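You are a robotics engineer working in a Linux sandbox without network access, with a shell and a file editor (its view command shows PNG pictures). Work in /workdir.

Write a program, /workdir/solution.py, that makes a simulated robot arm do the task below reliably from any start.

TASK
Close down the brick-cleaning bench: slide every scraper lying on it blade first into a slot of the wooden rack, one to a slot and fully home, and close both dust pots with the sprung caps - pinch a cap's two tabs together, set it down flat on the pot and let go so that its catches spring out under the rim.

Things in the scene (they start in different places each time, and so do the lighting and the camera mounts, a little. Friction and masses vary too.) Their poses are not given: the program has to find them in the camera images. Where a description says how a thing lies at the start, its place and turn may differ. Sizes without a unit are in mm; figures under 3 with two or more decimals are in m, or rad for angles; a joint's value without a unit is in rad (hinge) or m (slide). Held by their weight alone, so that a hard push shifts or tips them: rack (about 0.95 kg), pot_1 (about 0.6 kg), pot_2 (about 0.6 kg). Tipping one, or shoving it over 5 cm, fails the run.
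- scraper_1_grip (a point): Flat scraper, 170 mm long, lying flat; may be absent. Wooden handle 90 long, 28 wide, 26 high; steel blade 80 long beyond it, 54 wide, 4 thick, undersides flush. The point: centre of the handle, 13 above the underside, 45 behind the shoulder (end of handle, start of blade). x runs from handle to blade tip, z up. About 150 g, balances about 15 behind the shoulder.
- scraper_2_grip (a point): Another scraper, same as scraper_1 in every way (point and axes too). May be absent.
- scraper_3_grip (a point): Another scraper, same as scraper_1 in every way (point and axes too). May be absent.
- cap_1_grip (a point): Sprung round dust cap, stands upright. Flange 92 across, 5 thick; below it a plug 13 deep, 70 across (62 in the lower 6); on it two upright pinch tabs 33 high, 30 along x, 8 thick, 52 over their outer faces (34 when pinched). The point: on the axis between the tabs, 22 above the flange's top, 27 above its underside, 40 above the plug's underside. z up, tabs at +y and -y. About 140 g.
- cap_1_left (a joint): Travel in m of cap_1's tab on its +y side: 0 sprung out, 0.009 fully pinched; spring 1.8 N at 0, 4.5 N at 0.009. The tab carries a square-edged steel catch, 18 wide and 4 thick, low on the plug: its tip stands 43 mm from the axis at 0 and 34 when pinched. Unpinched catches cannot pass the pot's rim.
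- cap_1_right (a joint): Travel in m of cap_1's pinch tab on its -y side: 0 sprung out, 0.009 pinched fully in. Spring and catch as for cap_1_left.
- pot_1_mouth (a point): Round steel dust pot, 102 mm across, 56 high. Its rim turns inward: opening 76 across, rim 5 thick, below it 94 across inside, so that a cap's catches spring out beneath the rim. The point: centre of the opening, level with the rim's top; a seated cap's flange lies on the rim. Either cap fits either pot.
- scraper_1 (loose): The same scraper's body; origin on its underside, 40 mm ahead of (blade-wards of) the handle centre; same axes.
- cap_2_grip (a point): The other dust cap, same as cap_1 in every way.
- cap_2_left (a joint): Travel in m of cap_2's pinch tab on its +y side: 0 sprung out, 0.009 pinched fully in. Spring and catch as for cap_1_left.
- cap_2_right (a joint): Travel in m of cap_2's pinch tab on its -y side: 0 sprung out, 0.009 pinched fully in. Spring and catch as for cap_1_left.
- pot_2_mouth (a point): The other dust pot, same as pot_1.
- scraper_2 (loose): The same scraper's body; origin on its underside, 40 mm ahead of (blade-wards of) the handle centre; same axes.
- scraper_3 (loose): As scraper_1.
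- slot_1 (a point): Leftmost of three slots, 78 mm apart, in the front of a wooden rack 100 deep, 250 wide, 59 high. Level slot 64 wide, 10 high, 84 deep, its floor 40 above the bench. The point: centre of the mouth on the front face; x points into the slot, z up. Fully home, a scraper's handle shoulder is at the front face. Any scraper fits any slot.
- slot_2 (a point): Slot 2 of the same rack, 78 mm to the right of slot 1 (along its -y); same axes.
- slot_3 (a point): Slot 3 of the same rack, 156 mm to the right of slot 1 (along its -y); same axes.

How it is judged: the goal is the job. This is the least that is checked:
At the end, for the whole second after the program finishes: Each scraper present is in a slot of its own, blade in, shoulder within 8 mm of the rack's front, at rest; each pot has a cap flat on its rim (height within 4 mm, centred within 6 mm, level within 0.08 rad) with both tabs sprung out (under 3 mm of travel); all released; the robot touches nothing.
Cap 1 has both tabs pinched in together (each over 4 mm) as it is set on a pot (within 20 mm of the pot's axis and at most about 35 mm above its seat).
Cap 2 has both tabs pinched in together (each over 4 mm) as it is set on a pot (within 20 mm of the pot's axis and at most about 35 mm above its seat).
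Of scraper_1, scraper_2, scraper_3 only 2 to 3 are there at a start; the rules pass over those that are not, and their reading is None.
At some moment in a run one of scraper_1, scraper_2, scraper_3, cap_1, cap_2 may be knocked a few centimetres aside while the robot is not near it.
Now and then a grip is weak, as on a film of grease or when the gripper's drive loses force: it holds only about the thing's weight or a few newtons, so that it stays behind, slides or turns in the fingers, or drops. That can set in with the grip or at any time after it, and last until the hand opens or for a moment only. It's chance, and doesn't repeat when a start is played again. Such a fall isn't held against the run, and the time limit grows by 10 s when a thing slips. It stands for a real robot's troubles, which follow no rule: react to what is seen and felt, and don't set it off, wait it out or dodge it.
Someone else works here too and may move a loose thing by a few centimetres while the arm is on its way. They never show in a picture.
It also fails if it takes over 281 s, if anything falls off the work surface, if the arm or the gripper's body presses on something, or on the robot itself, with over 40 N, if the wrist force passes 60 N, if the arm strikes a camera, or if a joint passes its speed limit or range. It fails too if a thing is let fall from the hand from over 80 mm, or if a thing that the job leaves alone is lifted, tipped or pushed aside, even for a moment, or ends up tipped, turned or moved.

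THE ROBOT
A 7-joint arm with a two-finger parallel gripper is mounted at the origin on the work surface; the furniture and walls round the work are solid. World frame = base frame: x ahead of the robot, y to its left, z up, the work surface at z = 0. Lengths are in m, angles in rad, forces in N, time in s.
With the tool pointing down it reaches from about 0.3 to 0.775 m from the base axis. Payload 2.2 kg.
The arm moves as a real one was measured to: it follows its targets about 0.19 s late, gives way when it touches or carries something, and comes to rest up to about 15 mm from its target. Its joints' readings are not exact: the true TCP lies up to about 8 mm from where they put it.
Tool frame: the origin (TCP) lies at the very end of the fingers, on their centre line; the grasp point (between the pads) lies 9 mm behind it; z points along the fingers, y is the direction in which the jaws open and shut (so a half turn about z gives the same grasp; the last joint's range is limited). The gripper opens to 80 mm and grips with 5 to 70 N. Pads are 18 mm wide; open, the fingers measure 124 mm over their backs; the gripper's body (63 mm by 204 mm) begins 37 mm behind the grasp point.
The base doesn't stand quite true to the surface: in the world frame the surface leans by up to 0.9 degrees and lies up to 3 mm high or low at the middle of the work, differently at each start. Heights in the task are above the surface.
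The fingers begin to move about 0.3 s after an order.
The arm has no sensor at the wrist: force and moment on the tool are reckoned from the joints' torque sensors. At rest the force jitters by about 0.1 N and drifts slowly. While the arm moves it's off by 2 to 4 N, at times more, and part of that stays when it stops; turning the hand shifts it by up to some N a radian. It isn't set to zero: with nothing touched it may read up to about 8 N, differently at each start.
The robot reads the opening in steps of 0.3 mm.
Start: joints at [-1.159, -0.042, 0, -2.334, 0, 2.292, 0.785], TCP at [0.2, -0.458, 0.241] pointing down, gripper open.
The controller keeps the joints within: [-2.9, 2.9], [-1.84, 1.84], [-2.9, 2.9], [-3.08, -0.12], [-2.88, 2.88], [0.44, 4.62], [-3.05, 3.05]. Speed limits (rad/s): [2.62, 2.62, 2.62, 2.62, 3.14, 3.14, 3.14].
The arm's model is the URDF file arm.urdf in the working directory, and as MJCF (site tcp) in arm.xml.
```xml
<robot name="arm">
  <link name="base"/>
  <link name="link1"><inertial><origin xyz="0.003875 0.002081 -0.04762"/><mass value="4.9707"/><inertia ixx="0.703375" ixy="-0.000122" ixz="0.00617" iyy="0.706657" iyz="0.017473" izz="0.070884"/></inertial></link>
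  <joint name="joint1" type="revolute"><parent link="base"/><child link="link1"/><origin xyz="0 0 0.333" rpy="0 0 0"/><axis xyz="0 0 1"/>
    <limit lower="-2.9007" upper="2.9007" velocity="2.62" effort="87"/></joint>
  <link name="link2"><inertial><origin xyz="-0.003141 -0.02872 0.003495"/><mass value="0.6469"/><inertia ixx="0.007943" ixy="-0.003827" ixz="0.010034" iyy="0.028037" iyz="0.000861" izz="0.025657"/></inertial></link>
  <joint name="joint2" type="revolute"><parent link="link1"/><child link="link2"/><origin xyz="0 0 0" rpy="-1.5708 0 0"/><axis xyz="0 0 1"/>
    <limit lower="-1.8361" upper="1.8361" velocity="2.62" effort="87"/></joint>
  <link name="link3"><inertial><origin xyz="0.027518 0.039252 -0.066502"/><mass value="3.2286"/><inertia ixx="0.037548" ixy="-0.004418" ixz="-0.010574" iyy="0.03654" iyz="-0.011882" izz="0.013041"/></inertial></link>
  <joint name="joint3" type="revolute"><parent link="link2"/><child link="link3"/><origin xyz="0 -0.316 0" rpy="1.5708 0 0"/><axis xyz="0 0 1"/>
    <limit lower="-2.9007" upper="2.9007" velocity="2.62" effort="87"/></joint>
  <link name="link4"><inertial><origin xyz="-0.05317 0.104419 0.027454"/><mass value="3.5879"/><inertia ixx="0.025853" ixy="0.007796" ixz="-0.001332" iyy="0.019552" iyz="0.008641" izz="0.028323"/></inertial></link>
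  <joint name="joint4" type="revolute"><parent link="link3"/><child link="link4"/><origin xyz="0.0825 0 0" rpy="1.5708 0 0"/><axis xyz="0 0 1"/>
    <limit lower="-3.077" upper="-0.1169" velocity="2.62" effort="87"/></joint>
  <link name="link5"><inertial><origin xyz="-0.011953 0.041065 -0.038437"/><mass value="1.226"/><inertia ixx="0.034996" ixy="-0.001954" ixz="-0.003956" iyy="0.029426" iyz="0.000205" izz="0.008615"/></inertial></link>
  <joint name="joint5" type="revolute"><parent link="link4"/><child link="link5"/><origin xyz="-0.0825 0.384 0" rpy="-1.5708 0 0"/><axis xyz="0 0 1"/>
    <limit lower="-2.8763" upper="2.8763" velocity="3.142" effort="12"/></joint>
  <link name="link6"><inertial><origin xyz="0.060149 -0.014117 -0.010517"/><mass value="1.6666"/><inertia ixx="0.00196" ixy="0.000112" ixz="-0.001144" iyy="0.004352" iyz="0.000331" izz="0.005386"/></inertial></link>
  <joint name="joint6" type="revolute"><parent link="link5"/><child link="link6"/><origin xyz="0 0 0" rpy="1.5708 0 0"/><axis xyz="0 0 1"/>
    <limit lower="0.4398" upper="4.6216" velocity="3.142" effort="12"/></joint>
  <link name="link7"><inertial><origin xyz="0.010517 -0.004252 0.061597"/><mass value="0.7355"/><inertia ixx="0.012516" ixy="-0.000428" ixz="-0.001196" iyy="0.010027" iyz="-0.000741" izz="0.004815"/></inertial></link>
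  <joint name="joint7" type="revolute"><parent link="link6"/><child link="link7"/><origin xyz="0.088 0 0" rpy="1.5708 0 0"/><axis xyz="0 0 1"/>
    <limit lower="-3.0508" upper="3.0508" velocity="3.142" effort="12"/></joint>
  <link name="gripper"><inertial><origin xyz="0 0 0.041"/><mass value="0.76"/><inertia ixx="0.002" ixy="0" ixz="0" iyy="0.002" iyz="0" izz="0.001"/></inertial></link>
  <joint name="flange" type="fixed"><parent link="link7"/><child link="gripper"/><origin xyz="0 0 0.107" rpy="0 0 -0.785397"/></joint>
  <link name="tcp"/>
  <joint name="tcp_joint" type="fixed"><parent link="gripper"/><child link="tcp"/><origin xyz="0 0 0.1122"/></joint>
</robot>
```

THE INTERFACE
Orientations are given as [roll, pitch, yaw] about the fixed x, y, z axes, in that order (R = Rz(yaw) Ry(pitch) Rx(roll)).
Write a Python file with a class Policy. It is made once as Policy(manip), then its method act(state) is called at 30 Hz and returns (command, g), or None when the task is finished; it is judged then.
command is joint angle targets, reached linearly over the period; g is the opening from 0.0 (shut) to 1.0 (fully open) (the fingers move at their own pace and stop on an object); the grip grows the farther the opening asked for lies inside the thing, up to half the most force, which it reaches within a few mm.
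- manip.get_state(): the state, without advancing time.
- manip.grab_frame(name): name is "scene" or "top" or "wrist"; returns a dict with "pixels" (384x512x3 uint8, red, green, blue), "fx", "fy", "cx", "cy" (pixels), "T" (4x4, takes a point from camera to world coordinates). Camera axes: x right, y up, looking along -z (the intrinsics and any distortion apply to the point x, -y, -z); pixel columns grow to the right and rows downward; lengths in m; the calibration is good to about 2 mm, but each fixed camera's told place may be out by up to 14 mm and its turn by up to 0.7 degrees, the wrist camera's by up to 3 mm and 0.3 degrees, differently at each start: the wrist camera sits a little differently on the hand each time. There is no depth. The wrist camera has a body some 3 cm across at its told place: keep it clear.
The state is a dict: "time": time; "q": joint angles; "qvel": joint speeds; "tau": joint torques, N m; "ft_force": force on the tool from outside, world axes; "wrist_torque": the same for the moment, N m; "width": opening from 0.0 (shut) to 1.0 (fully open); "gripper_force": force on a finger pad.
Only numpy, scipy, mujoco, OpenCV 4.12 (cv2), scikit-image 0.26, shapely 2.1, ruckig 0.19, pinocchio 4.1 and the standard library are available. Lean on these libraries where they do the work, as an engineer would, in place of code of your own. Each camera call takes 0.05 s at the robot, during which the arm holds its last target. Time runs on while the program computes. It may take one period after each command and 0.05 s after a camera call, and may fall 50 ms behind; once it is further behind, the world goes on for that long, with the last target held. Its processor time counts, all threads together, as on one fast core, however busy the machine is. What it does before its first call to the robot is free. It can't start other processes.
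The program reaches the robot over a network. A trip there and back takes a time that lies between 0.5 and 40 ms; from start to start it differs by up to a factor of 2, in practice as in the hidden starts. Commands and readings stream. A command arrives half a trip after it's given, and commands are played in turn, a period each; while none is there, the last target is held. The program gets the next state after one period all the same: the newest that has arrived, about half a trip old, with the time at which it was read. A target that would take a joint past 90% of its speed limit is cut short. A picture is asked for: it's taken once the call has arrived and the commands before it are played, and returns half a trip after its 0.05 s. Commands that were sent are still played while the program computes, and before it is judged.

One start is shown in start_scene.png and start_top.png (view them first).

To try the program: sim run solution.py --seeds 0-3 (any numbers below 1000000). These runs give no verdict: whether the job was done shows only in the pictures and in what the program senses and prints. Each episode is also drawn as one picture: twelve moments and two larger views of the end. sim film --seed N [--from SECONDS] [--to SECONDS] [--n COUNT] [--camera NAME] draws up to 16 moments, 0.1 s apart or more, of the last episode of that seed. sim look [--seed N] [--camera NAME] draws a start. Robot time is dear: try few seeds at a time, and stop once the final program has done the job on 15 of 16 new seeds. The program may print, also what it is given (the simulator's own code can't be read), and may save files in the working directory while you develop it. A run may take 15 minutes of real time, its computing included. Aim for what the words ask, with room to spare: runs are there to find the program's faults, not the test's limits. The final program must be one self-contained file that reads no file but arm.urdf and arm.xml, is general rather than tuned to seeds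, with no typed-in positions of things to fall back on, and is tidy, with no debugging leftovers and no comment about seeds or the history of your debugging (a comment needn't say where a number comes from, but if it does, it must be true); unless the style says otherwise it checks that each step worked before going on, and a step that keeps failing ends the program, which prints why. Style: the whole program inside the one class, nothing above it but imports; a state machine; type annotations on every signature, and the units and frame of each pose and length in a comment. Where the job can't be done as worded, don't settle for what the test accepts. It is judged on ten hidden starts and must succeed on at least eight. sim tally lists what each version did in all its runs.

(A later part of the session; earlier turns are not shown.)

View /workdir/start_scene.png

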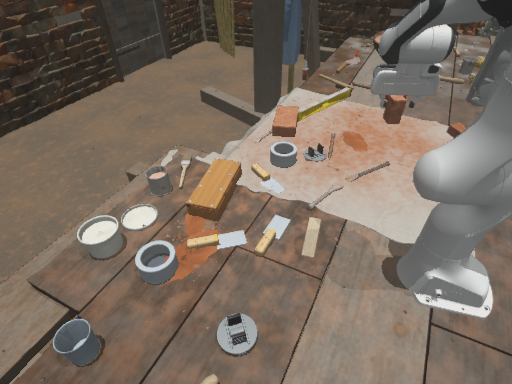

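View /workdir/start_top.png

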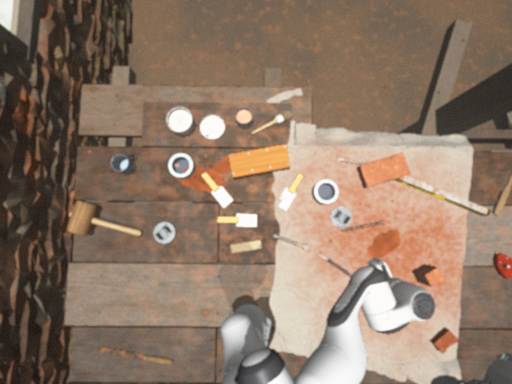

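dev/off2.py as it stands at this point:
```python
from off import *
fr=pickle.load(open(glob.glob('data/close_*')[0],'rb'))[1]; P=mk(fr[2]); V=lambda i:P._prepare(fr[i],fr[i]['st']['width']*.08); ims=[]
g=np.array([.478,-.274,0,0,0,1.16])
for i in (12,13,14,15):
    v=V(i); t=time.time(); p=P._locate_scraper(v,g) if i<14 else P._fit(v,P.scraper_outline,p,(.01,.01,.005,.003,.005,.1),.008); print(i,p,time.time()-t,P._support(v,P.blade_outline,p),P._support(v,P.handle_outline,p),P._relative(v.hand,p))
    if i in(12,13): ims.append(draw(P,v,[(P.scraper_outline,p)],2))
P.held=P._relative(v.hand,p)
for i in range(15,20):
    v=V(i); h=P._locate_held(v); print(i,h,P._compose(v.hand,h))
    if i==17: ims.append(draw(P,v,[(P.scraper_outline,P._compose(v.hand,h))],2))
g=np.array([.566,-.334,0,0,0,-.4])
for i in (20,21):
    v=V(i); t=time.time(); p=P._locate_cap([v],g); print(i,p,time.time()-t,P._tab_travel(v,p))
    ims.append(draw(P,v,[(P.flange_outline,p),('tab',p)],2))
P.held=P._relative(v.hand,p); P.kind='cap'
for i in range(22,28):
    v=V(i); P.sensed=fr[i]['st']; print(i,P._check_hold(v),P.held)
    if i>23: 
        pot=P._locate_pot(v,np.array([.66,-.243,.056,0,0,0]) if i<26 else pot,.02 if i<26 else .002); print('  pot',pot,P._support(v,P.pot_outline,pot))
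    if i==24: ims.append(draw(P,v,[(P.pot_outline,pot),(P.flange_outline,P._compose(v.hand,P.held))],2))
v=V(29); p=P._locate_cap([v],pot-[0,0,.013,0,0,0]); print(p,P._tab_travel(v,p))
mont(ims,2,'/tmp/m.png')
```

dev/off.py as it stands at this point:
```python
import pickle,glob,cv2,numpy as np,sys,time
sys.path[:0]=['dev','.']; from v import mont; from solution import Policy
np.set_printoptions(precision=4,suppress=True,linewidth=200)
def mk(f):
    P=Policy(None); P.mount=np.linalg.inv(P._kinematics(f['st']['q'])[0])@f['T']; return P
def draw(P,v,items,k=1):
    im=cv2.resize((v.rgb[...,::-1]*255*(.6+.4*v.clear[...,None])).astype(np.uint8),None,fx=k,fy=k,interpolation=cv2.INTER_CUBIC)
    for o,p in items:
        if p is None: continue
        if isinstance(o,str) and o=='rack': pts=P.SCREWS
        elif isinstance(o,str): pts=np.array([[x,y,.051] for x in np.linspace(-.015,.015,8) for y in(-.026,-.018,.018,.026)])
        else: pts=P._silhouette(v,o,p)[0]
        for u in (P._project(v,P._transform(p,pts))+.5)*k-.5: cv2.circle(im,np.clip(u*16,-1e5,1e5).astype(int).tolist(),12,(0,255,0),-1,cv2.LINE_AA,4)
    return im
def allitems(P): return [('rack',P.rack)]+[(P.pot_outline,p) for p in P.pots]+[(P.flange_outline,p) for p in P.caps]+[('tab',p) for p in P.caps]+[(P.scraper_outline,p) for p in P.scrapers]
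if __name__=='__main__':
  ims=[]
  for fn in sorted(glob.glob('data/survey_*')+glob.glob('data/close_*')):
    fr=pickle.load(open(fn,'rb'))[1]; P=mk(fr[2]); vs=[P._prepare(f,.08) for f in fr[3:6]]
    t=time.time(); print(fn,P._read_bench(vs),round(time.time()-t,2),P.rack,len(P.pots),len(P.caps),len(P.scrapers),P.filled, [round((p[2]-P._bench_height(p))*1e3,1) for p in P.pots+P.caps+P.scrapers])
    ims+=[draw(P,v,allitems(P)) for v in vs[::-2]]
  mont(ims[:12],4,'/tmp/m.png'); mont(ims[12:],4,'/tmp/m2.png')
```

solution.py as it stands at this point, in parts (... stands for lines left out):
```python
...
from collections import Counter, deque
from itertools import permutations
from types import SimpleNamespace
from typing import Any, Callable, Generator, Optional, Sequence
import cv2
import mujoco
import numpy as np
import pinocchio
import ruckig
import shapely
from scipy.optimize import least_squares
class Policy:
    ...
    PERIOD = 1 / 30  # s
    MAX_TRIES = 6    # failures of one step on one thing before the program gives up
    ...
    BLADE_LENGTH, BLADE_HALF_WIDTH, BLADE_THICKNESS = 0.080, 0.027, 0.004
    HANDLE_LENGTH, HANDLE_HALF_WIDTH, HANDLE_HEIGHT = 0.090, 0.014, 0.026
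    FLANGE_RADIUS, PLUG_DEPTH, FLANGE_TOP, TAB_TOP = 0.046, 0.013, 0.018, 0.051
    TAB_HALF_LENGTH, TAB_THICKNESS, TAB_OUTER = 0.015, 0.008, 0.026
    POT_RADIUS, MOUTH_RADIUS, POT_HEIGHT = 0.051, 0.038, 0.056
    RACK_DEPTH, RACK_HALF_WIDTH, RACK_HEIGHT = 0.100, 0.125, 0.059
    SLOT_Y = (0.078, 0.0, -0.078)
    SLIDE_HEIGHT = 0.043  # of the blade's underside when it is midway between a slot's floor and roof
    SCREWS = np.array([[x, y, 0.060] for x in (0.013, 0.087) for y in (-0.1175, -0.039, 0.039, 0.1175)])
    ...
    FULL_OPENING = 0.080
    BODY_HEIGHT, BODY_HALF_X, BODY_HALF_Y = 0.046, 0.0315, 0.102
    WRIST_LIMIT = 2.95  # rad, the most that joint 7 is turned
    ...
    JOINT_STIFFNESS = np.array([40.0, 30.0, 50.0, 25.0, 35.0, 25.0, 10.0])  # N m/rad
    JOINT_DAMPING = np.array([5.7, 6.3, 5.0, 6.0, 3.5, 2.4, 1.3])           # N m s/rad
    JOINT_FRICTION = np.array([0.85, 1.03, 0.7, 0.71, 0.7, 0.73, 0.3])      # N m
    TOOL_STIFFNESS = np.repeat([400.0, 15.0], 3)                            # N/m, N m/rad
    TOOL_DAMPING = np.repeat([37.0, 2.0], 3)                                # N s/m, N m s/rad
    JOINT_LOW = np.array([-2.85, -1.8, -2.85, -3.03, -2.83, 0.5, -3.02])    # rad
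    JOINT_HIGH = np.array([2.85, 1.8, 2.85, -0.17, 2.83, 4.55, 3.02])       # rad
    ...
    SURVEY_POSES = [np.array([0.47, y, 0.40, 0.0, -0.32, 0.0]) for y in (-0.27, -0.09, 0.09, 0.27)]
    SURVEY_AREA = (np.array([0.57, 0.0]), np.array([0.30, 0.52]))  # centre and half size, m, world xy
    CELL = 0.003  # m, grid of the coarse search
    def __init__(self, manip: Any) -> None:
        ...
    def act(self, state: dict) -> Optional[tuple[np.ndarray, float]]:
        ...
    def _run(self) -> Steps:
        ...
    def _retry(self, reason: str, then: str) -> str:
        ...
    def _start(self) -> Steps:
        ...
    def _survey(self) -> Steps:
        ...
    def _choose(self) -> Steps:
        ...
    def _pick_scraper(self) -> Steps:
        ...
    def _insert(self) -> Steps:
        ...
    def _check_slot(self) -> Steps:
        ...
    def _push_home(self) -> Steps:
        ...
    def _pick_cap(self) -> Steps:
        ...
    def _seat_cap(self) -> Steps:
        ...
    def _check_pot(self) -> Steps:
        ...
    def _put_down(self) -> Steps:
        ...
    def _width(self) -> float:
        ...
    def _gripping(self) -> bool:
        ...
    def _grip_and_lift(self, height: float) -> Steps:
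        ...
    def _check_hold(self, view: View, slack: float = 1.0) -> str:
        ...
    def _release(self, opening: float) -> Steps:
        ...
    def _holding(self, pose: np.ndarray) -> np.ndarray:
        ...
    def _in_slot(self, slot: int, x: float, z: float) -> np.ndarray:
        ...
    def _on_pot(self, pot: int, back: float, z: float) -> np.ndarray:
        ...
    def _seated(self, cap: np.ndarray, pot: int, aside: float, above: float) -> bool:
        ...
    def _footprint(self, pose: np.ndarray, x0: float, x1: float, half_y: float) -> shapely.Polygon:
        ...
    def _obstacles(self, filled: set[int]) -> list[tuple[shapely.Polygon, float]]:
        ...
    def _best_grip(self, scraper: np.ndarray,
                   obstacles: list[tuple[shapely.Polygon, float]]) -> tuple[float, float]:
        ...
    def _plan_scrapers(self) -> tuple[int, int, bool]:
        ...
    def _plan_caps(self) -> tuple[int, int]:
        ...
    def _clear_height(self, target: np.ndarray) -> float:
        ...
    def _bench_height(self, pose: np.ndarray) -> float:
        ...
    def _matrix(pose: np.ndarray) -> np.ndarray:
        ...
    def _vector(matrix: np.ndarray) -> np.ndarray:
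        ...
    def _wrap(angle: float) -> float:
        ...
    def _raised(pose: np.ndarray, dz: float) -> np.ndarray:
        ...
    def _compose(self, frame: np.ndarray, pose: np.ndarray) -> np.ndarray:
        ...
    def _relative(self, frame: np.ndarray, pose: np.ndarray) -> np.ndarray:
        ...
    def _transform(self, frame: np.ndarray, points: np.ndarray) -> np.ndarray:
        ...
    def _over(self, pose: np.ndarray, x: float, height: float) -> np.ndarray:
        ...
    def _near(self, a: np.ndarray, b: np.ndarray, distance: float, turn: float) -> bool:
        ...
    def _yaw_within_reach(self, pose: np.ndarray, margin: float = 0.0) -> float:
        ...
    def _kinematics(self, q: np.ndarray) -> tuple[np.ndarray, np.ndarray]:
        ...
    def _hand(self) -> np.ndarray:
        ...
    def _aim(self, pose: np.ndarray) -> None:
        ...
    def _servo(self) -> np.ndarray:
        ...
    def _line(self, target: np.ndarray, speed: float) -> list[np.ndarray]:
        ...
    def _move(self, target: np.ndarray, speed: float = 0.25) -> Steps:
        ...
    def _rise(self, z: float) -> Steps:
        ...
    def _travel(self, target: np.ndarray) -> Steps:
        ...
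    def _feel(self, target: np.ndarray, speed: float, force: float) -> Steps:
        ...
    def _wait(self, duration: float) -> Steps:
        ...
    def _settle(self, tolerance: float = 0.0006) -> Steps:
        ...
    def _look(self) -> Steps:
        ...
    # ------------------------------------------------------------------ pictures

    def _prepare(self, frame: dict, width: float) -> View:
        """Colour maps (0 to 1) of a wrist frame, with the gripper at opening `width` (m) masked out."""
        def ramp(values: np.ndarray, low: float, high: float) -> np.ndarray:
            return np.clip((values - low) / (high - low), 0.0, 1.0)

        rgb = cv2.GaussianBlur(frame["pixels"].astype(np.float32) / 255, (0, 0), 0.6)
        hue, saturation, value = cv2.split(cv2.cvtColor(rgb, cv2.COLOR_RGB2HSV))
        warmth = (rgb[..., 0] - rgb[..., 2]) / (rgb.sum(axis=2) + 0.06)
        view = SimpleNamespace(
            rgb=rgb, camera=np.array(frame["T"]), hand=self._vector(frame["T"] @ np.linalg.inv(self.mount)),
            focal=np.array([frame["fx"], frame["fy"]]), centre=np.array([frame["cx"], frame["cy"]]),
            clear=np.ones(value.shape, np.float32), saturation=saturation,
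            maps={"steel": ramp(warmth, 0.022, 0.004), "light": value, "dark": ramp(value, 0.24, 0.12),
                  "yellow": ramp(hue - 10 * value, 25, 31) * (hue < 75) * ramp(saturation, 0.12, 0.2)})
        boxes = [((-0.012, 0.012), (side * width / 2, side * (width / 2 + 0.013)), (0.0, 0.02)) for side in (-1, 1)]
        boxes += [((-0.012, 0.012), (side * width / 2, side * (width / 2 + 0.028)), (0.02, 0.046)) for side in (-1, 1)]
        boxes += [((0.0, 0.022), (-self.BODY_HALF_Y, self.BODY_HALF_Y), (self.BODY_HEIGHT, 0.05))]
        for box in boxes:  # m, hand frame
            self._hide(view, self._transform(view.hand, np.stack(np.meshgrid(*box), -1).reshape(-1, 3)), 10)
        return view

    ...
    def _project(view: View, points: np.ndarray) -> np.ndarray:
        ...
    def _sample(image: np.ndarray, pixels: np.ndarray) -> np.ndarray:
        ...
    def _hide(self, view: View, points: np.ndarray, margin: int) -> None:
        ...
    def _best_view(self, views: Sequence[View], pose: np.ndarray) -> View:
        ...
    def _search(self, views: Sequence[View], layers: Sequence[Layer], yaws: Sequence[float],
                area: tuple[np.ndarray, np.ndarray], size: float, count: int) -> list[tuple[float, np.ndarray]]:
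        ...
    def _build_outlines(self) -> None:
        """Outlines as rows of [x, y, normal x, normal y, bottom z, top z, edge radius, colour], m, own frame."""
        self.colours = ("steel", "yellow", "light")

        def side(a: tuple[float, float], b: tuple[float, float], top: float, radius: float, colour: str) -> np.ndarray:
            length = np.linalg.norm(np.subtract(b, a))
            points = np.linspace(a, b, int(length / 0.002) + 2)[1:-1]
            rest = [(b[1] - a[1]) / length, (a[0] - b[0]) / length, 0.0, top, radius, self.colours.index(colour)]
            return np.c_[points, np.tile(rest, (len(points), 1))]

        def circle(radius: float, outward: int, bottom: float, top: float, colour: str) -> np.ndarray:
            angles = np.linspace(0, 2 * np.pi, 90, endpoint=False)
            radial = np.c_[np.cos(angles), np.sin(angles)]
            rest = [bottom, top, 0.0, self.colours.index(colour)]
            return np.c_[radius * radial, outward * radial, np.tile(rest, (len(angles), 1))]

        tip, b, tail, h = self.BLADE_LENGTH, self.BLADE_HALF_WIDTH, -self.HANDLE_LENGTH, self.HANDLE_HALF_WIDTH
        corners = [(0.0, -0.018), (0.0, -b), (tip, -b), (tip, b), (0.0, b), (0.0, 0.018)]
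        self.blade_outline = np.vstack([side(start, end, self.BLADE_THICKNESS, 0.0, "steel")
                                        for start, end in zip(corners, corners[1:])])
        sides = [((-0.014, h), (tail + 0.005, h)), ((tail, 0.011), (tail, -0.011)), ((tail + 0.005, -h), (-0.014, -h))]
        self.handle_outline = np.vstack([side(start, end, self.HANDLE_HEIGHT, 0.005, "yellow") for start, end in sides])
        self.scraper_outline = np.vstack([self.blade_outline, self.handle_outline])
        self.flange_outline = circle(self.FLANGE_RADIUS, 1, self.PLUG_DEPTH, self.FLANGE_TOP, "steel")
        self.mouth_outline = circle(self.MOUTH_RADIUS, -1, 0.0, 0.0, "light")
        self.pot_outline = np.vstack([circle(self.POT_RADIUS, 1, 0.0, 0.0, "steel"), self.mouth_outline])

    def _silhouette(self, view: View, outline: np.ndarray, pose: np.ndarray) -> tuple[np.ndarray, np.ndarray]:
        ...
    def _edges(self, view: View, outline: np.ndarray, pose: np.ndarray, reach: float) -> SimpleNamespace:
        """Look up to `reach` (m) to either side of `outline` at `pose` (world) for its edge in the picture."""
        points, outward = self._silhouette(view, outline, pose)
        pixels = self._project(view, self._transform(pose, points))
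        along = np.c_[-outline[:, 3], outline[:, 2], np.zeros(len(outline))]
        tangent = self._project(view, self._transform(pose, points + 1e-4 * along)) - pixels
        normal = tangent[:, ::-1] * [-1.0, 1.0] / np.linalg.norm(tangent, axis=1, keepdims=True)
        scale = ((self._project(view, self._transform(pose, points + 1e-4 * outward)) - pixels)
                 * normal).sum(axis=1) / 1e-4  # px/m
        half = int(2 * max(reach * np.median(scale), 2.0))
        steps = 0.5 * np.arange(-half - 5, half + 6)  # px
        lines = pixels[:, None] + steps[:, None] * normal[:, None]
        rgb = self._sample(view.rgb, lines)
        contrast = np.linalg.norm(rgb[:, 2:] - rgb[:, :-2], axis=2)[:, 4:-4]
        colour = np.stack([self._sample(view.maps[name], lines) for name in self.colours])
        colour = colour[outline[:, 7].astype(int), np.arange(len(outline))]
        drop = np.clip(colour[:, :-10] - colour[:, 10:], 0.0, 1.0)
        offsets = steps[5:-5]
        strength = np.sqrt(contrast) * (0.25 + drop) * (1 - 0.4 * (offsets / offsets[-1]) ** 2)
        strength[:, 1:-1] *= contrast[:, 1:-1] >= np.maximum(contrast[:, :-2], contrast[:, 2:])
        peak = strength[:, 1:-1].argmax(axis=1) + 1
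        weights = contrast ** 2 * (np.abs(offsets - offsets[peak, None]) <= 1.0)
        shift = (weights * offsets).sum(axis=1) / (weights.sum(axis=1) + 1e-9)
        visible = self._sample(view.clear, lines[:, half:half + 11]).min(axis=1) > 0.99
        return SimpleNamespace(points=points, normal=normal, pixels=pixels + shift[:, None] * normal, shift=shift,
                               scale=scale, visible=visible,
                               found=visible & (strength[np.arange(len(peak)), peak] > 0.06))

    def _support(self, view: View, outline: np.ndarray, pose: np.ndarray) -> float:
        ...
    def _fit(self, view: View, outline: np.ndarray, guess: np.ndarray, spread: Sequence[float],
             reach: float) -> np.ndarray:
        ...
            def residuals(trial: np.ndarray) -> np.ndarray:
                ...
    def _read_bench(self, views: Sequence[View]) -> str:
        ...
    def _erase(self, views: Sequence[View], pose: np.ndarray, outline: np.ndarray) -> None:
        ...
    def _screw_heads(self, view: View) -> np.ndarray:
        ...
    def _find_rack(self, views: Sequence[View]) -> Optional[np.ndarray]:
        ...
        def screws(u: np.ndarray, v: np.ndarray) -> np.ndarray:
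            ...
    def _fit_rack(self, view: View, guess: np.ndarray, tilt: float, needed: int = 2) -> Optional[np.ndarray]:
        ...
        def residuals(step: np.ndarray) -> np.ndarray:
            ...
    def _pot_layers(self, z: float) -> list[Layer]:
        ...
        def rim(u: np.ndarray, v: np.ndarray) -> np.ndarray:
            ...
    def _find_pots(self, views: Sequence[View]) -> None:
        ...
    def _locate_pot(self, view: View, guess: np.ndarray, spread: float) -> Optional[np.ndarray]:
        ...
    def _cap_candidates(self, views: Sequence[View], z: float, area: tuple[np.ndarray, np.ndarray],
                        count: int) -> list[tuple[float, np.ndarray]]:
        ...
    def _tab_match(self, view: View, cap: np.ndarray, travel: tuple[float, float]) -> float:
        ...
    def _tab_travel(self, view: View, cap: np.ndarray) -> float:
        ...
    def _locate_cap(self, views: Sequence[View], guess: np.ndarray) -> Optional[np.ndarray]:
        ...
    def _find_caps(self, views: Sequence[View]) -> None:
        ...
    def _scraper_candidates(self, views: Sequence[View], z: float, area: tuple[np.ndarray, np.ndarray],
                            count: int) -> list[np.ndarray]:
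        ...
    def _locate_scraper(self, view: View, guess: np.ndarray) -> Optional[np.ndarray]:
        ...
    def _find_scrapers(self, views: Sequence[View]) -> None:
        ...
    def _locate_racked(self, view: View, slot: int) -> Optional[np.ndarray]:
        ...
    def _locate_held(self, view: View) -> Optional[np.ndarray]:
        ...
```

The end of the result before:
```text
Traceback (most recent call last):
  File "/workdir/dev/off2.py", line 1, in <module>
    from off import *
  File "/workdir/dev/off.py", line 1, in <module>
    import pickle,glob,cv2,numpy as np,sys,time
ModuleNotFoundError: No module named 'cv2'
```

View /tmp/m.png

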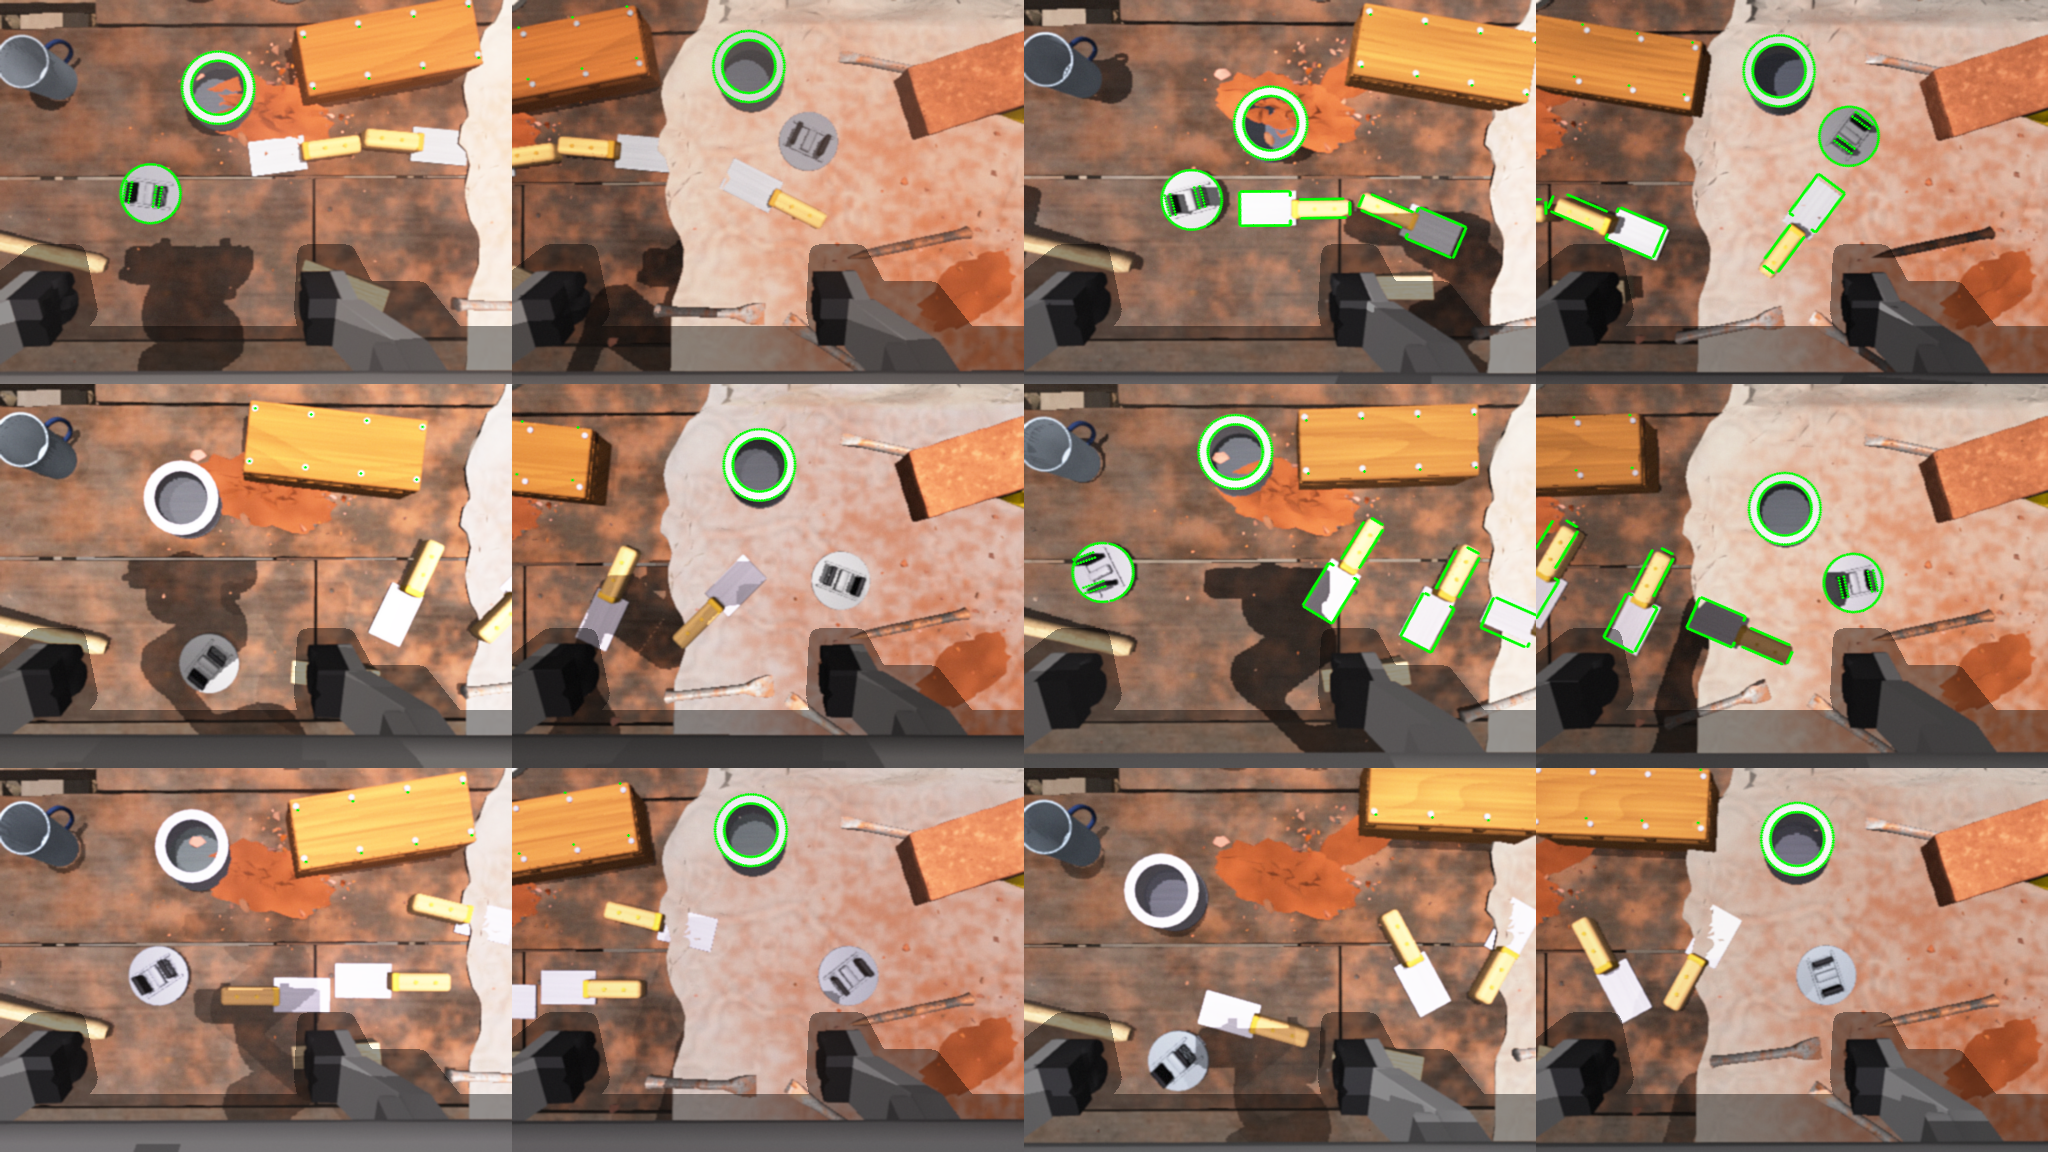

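```bash
cd /workdir; python dev/off2.py
```

```text
12 [ 0.4752 -0.2795 -0.0013  0.0004 -0.0043  1.098 ] 0.8090617656707764 0.6695652173913044 0.48148148148148145 [ 0.0151  0.0006 -0.1211  0.0006 -0.004  -0.0686]
13 [ 0.4729 -0.2835  0.0006  0.0012  0.0025  1.1032] 0.8364298343658447 0.8 0.66 [ 0.0114  0.0011 -0.0501  0.0025  0.0022 -0.0627]
14 [ 0.4729 -0.2829  0.0013  0.002   0.0078  1.1051] 0.028635025024414062 0.9883720930232558 0.6419753086419753 [ 0.0115  0.0012 -0.0111  0.002   0.0081 -0.0612]
15 [ 0.4723 -0.2825  0.0015  0.002   0.0127  1.1144] 0.028099775314331055 1.0 0.0 [ 0.0117  0.0019 -0.0107  0.0017  0.013  -0.0518]
15 [ 0.0117  0.0018 -0.01    0.0018  0.0282 -0.0481] [ 0.4724 -0.2825  0.0022  0.0021  0.0279  1.118 ]
16 [ 0.0117  0.0017 -0.0103  0.0018  0.0254 -0.0491] [ 0.4735 -0.2837  0.1058  0.0012  0.0256  1.1164]
17 [ 0.0117  0.0016 -0.0101  0.0017  0.0188 -0.0506] [0.6493 0.0319 0.1498 0.0017 0.0197 0.1135]
18 [ 0.0117  0.0017 -0.0102  0.0017  0.0157 -0.0512] [ 0.564   0.0174  0.0952  0.0234 -0.3838  0.1074]
19 [ 0.0117  0.0017 -0.01    0.0017  0.0186 -0.0519] [0.5312 0.0127 0.0502 0.0018 0.0194 0.1127]
20 [ 0.5623 -0.3321  0.0003 -0.0034  0.002  -0.4315] 0.13935375213623047 0.001
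21 [ 0.5623 -0.3304  0.0015 -0.0014  0.0008 -0.3942] 0.19919228553771973 0.0
22  [-0.0045  0.0021 -0.0301 -0.0013  0.0009  0.0059]
23  [-0.0045  0.0021 -0.0301 -0.0014  0.0001  0.0059]
24  [-0.0043  0.002  -0.0301 -0.0015 -0.0003  0.0059]
  pot [ 0.6655 -0.2416  0.0568 -0.      0.      0.    ] 1.0
25  [-0.0051  0.0019 -0.0293 -0.0016 -0.0017  0.0059]
  pot [ 0.665  -0.2418  0.0569 -0.      0.     -0.    ] 1.0
26  [-0.0051  0.0019 -0.0292 -0.0017 -0.0029  0.0059]
  pot [ 0.6645 -0.2419  0.0569 -0.      0.     -0.    ] 1.0
27 the thing has slipped in the fingers [-0.0039  0.0021 -0.0314 -0.0017 -0.0022  0.0059]
  pot [ 0.6645 -0.2417  0.0569 -0.      0.     -0.    ] 0.6140350877192983
[ 0.6579 -0.2412  0.0543 -0.0031  0.0029 -0.4228] 0.001
```

View /tmp/m.png

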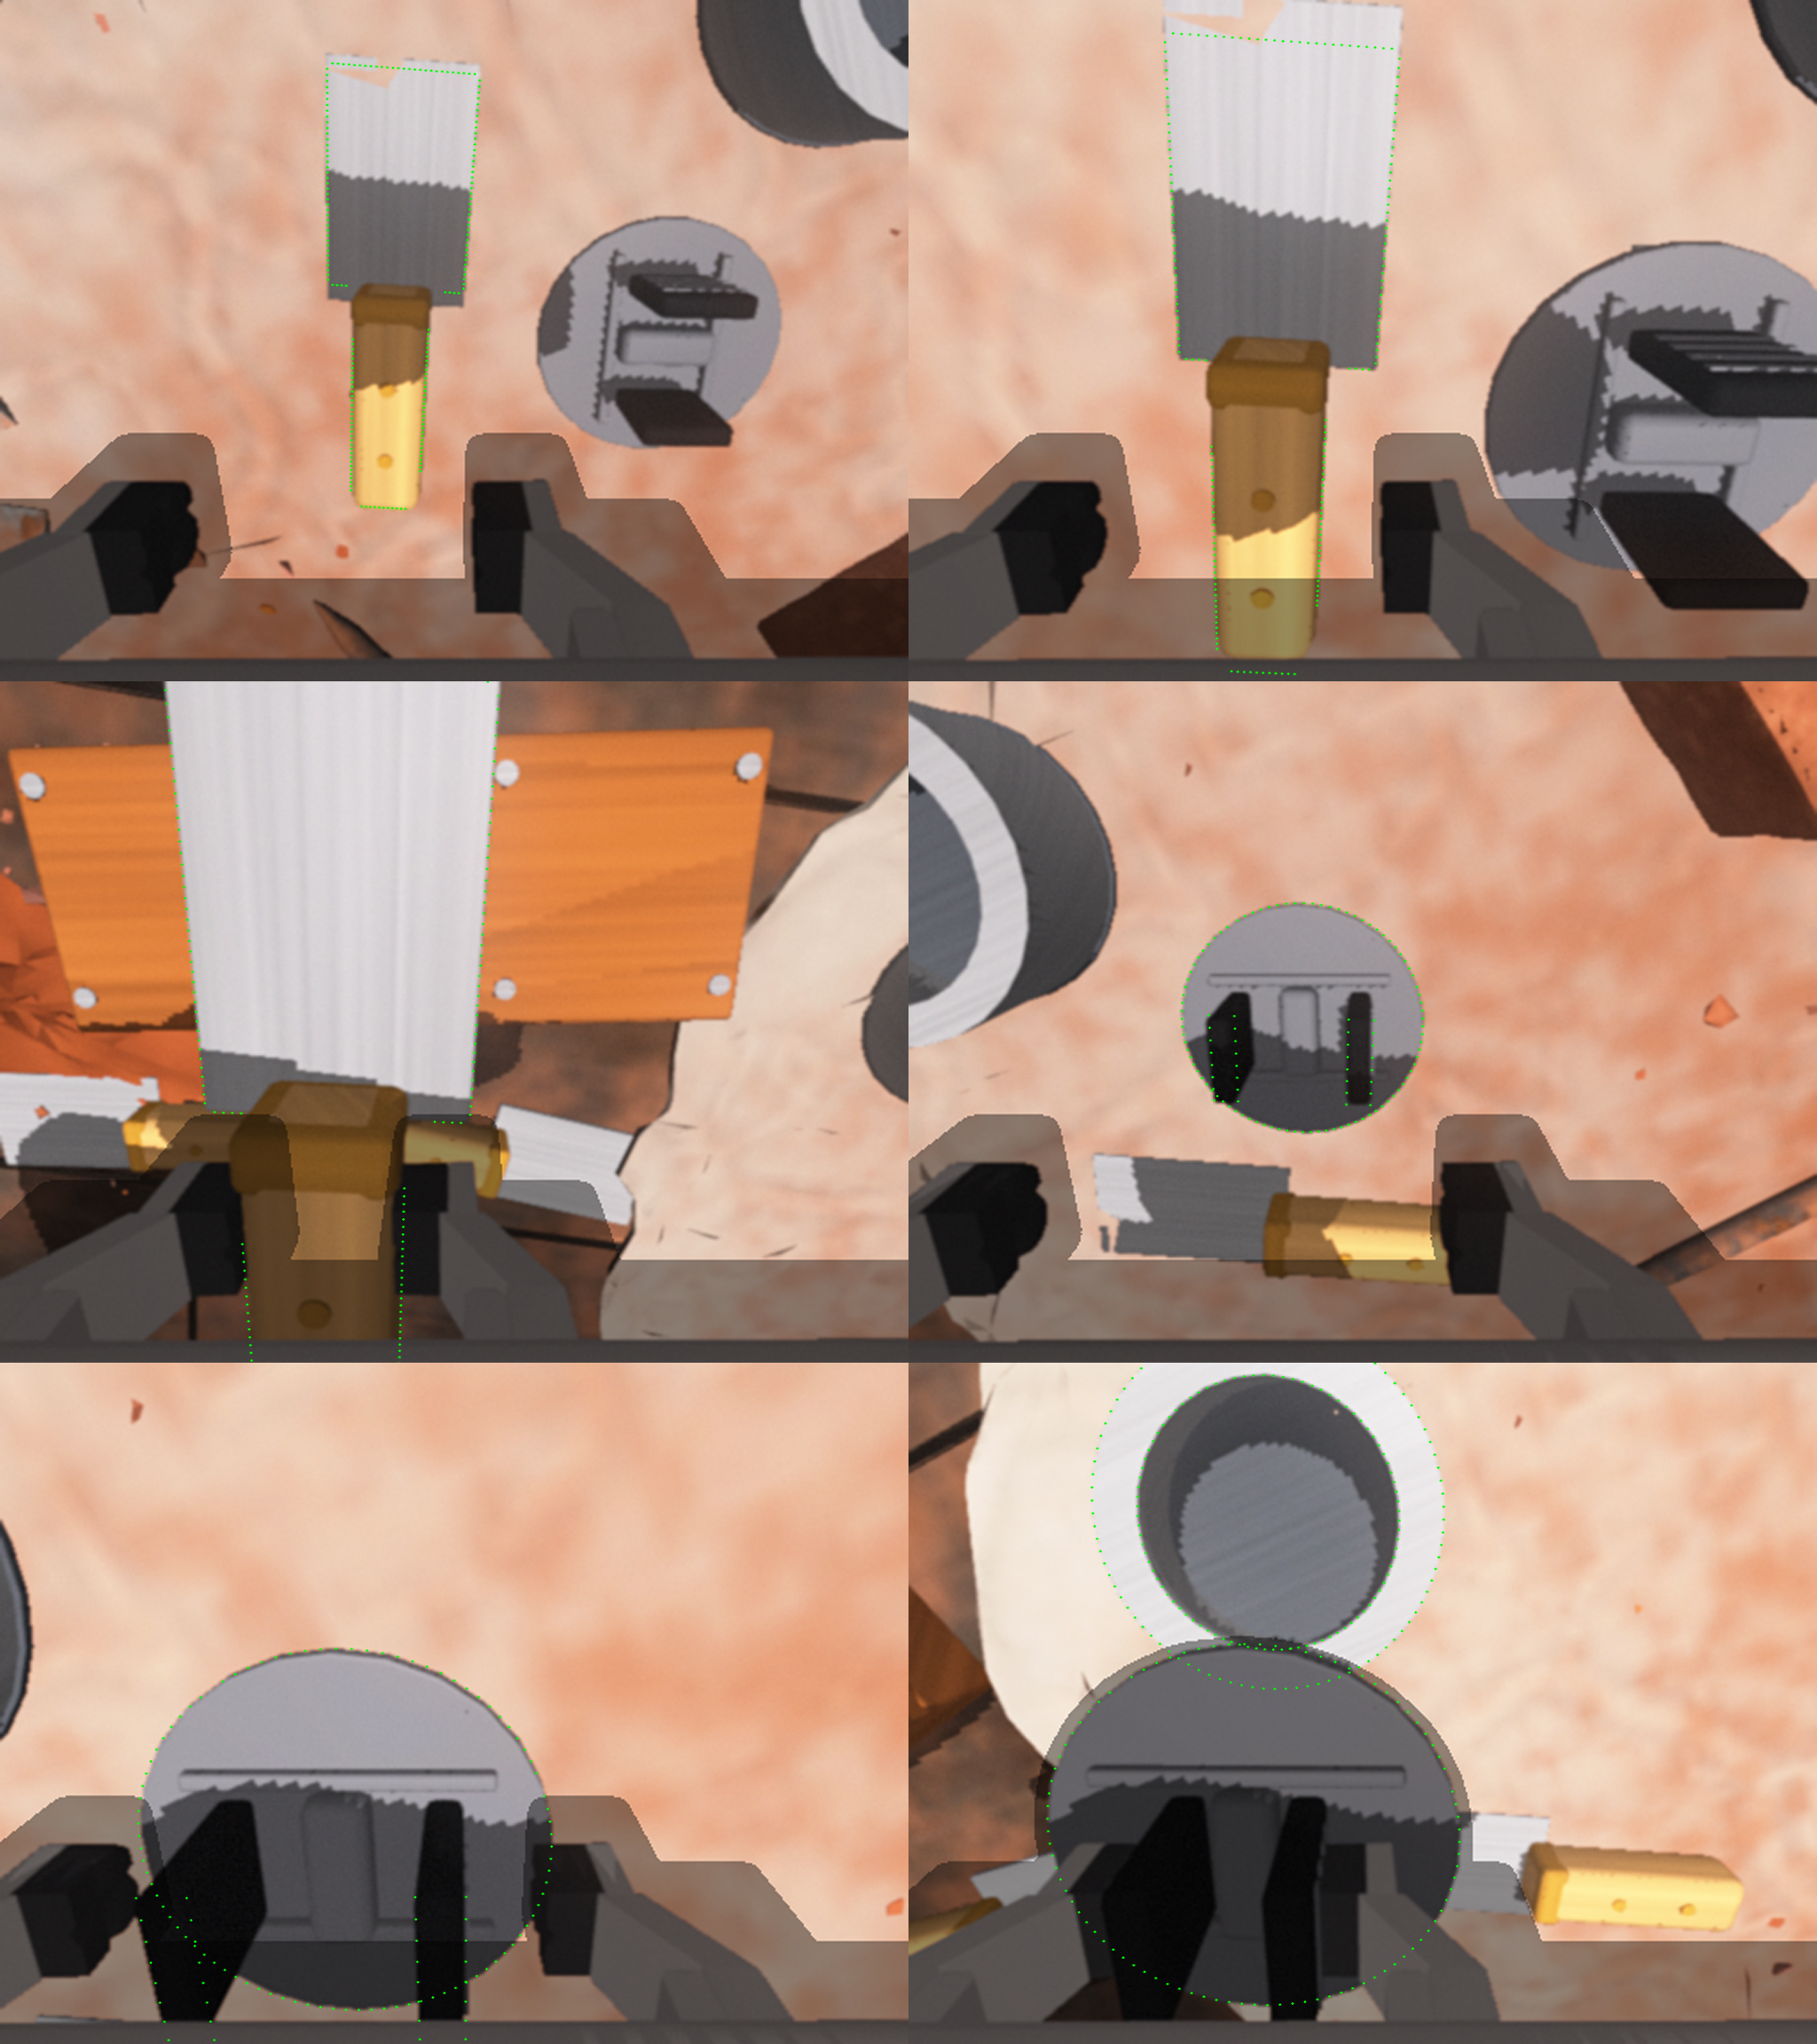

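```bash
cd /workdir; python - <<'EOF'
s=open('solution.py').read()
def rep(a,b):
    global s
    assert s.count(a)==1,(a,s.count(a)); s=s.replace(a,b)
rep("corners = [(0.0, -0.018), (0.0, -b), (tip, -b), (tip, b), (0.0, b), (0.0, 0.018)]",
"heel = -0.006  # the blade's rear edge shows on both sides of the handle\n        corners = [(heel, -0.018), (heel, -b), (tip, -b), (tip, b), (heel, b), (heel, 0.018)]")
rep('''        rgb = cv2.GaussianBlur(frame["pixels"].astype(np.float32) / 255, (0, 0), 0.6)
''','''        raw = frame["pixels"].astype(np.float32) / 255
        rgb = cv2.GaussianBlur(raw, (0, 0), 0.6)
''')
rep('''        view = SimpleNamespace(
            rgb=rgb,''','''        span = int(0.035 * frame["fx"] / max(frame["T"][2][3] - 0.04, 0.05)) | 1  # px, wider than a cap's tab
        surround = cv2.morphologyEx(value, cv2.MORPH_CLOSE, np.ones((span, span), np.uint8))
        view = SimpleNamespace(
            rgb=rgb, linear=cv2.GaussianBlur(raw ** self.GAMMA, (0, 0), 0.6),''')
rep('"dark": ramp(value, 0.24, 0.12),','\n                  "dark": ramp(value / (surround + 0.01), 0.55, 0.25),')
rep("    CELL =","    GAMMA = 2.2\n    CELL =")
rep('''        weights = contrast ** 2 * (np.abs(offsets - offsets[peak, None]) <= 1.0)
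''','''        linear = self._sample(view.linear, lines)
        slope = np.linalg.norm(linear[:, 2:] - linear[:, :-2], axis=2)[:, 4:-4]
        weights = slope ** 2 * (np.abs(offsets - offsets[peak, None]) <= 1.5)
''')
rep("((-0.012, 0.012), (side * width / 2, side * (width / 2 + 0.013))","((-0.009, 0.009), (side * width / 2, side * (width / 2 + 0.013))")
rep("((-0.012, 0.012), (side * width / 2, side * (width / 2 + 0.028))","((-0.01, 0.01), (side * width / 2, side * (width / 2 + 0.028))")
rep("(0.0, 0.022), (-self.BODY","(0.0, 0.018), (-self.BODY")
open('solution.py','w').write(s)
EOF
sed -i 's/round((p\[2\]-P._bench_height(p))\*1e3,1)/round(float(p[2]-P._bench_height(p))*1e3,1)/; s/^if __name__.*/&\n  if len(sys.argv)>1: Policy.GAMMA=float(sys.argv[1])/' dev/off.py; python dev/off.py 1; python dev/off.py 2.2;  python dev/off2.py
```

```text
data/close_20898271.pkl a cap was not found 1.57 [ 0.6378  0.0255  0.0006 -0.0065  0.0113  0.1861] 2 1 0 set() [60.6, 49.6, -3.3]
data/survey_20956723.pkl  4.31 [ 0.6271 -0.0026  0.0023  0.0009  0.0007 -0.1614] 2 2 3 set() [49.2, 61.7, -6.2, -2.5, 2.1, 0.6, -6.6]
data/survey_20957344.pkl a pot was not found 0.93 [ 0.6182  0.1196  0.004   0.0025 -0.     -0.106 ] 1 0 0 set() [50.7]
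data/survey_20958561.pkl  4.55 [ 0.6183  0.0688  0.0036  0.0035 -0.0013  0.0401] 2 2 3 set() [53.0, 62.6, -9.5, -11.0, -0.0, -14.9, -4.8]
data/survey_20958608.pkl a pot was not found 1.33 [ 0.627   0.0369  0.0017 -0.0057  0.0086  0.1624] 1 0 0 set() [52.2]
data/survey_20982177.pkl  4.93 [ 0.667  -0.0241  0.0059 -0.0022  0.0054 -0.0452] 2 2 3 set() [62.7, 53.1, -6.8, -8.4, 2.4, 1.2, 1.8]
data/survey_20988569.pkl  3.35 [ 0.6207 -0.0118  0.006   0.0022  0.0007 -0.1026] 2 2 2 set() [63.6, 50.7, -9.2, -3.1, 5.2, 1.1]
data/survey_21001278.pkl a pot was not found 0.64 [ 0.6521 -0.0473  0.0026 -0.0064  0.0038  0.1181] 1 0 0 set() [55.2]
data/survey_21001420.pkl a pot was not found 0.73 [ 0.651   0.043   0.0011 -0.0077  0.0052  0.1184] 1 0 0 set() [54.8]
data/survey_21005034.pkl  3.09 [ 0.5686  0.0244  0.0015  0.0025  0.004  -0.1332] 2 2 3 set() [51.0, 59.9, -9.7, -3.5, 1.0, -13.7, 0.5]
data/survey_21015642.pkl  3.16 [ 0.652  -0.07    0.0016 -0.0126 -0.0002 -0.1851] 2 2 2 set() [51.8, 60.9, -9.6, -7.4, -0.8, 0.3]
data/close_20898271.pkl a cap was not found 1.62 [ 0.6378  0.0255  0.0006 -0.0065  0.0113  0.1861] 2 1 0 set() [59.6, 50.4, -5.8]
data/survey_20956723.pkl  3.12 [ 0.6271 -0.0026  0.0023  0.0009  0.0007 -0.1614] 2 2 3 set() [50.5, 59.5, -5.2, -5.5, 0.6, -1.2, -7.1]
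data/survey_20957344.pkl a pot was not found 0.65 [ 0.6182  0.1196  0.004   0.0025 -0.     -0.106 ] 1 0 0 set() [50.2]
data/survey_20958561.pkl  3.05 [ 0.6183  0.0688  0.0036  0.0035 -0.0013  0.0401] 2 2 3 set() [53.5, 60.8, 68.1, -12.6, -2.1, -13.0, -7.5]
data/survey_20958608.pkl  3.35 [ 0.627   0.0369  0.0017 -0.0057  0.0086  0.1624] 2 2 3 set() [61.5, 52.3, 84.3, -8.0, -3.2, -2.7, -0.4]
data/survey_20982177.pkl  4.7 [ 0.667  -0.0241  0.0059 -0.0022  0.0054 -0.0452] 2 2 3 set() [60.5, 52.5, -9.3, -9.5, 1.3, 0.0, -0.1]
data/survey_20988569.pkl  3.31 [ 0.6207 -0.0118  0.006   0.0022  0.0007 -0.1026] 2 2 2 set() [61.9, 51.0, -8.0, -5.8, 4.1, -0.3]
data/survey_21001278.pkl  2.92 [ 0.6521 -0.0473  0.0026 -0.0064  0.0038  0.1181] 2 2 2 set() [54.4, 63.4, 85.9, -7.8, -2.0, 1.1]
data/survey_21001420.pkl  2.8 [ 0.651   0.043   0.0011 -0.0077  0.0052  0.1184] 2 2 2 set() [54.4, 63.0, -9.7, -10.8, 1.3, -6.4]
data/survey_21005034.pkl  3.03 [ 0.5686  0.0244  0.0015  0.0025  0.004  -0.1332] 2 2 3 set() [51.9, 58.7, -9.0, -6.0, -0.8, -11.3, -1.5]
data/survey_21015642.pkl  3.65 [ 0.652  -0.07    0.0016 -0.0126 -0.0002 -0.1851] 2 2 2 set() [52.4, 59.3, -12.2, -5.8, -2.7, -0.8]
12 [ 0.4744 -0.2802 -0.0024  0.0016 -0.0096  1.0963] 0.7689797878265381 0.7107438016528925 0.6296296296296297 [ 0.0142  0.001  -0.1223  0.0018 -0.0093 -0.0702]
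13 [ 0.4767 -0.2761  0.0008  0.0005  0.0043  1.1046] 0.780268669128418 0.9191919191919192 0.6461538461538462 [ 0.0197  0.0005 -0.0499  0.0017  0.004  -0.0613]
14 [ 0.4757 -0.2776  0.0013  0.0019  0.0086  1.1071] 0.027725696563720703 0.9886363636363636 1.0 [ 0.0175  0.0008 -0.011   0.0019  0.0089 -0.0592]
15 [ 0.4749 -0.2771  0.0016  0.0019  0.0144  1.1147] 0.027798175811767578 1.0 0.0 [ 0.0177  0.0016 -0.0106  0.0016  0.0146 -0.0515]
15 [ 0.0181  0.0014 -0.01    0.0017  0.0319 -0.0478] [ 0.4752 -0.2768  0.0022  0.002   0.0316  1.1183]
16 [ 0.018   0.0014 -0.0102  0.0017  0.0308 -0.0482] [ 0.4763 -0.2781  0.1059  0.0011  0.031   1.1172]
17 [ 0.0178  0.0014 -0.0104  0.0016  0.0205 -0.051 ] [0.6554 0.0326 0.1495 0.0016 0.0213 0.1131]
18 [ 0.0177  0.0014 -0.0105  0.0016  0.0173 -0.0512] [ 0.5696  0.0181  0.0972  0.0233 -0.3823  0.1074]
19 [ 0.0178  0.0014 -0.0104  0.0016  0.017  -0.0521] [0.5373 0.0134 0.0498 0.0017 0.0178 0.1124]
20 [ 0.5623 -0.3321  0.0006 -0.0031  0.0019 -0.3615] 0.12164568901062012 0.001
21 [ 0.5623 -0.3306  0.0013 -0.0043  0.0011 -0.3942] 0.15767931938171387 0.0
22  [-0.0044  0.002  -0.0299 -0.0041  0.0011  0.0059]
23  [-0.0044  0.002  -0.03   -0.0043  0.0003  0.0059]
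24  [-0.0042  0.0019 -0.0302 -0.0044  0.      0.0059]
  pot [ 0.6655 -0.2417  0.057  -0.      0.      0.    ] 1.0
25  [-0.0051  0.0018 -0.0292 -0.0045 -0.0015  0.0059]
  pot [ 0.665  -0.2418  0.057  -0.      0.      0.    ] 1.0
26  [-0.0051  0.0018 -0.0292 -0.0046 -0.0029  0.006 ]
  pot [ 0.6646 -0.2419  0.057  -0.      0.      0.    ] 1.0
27  [-0.0038  0.0019 -0.0306 -0.0047 -0.0023  0.0059]
  pot [ 0.6645 -0.2417  0.0569 -0.      0.      0.    ] 0.8666666666666667
[ 0.658  -0.2413  0.0547 -0.003   0.0024 -0.3878] 0.001
```

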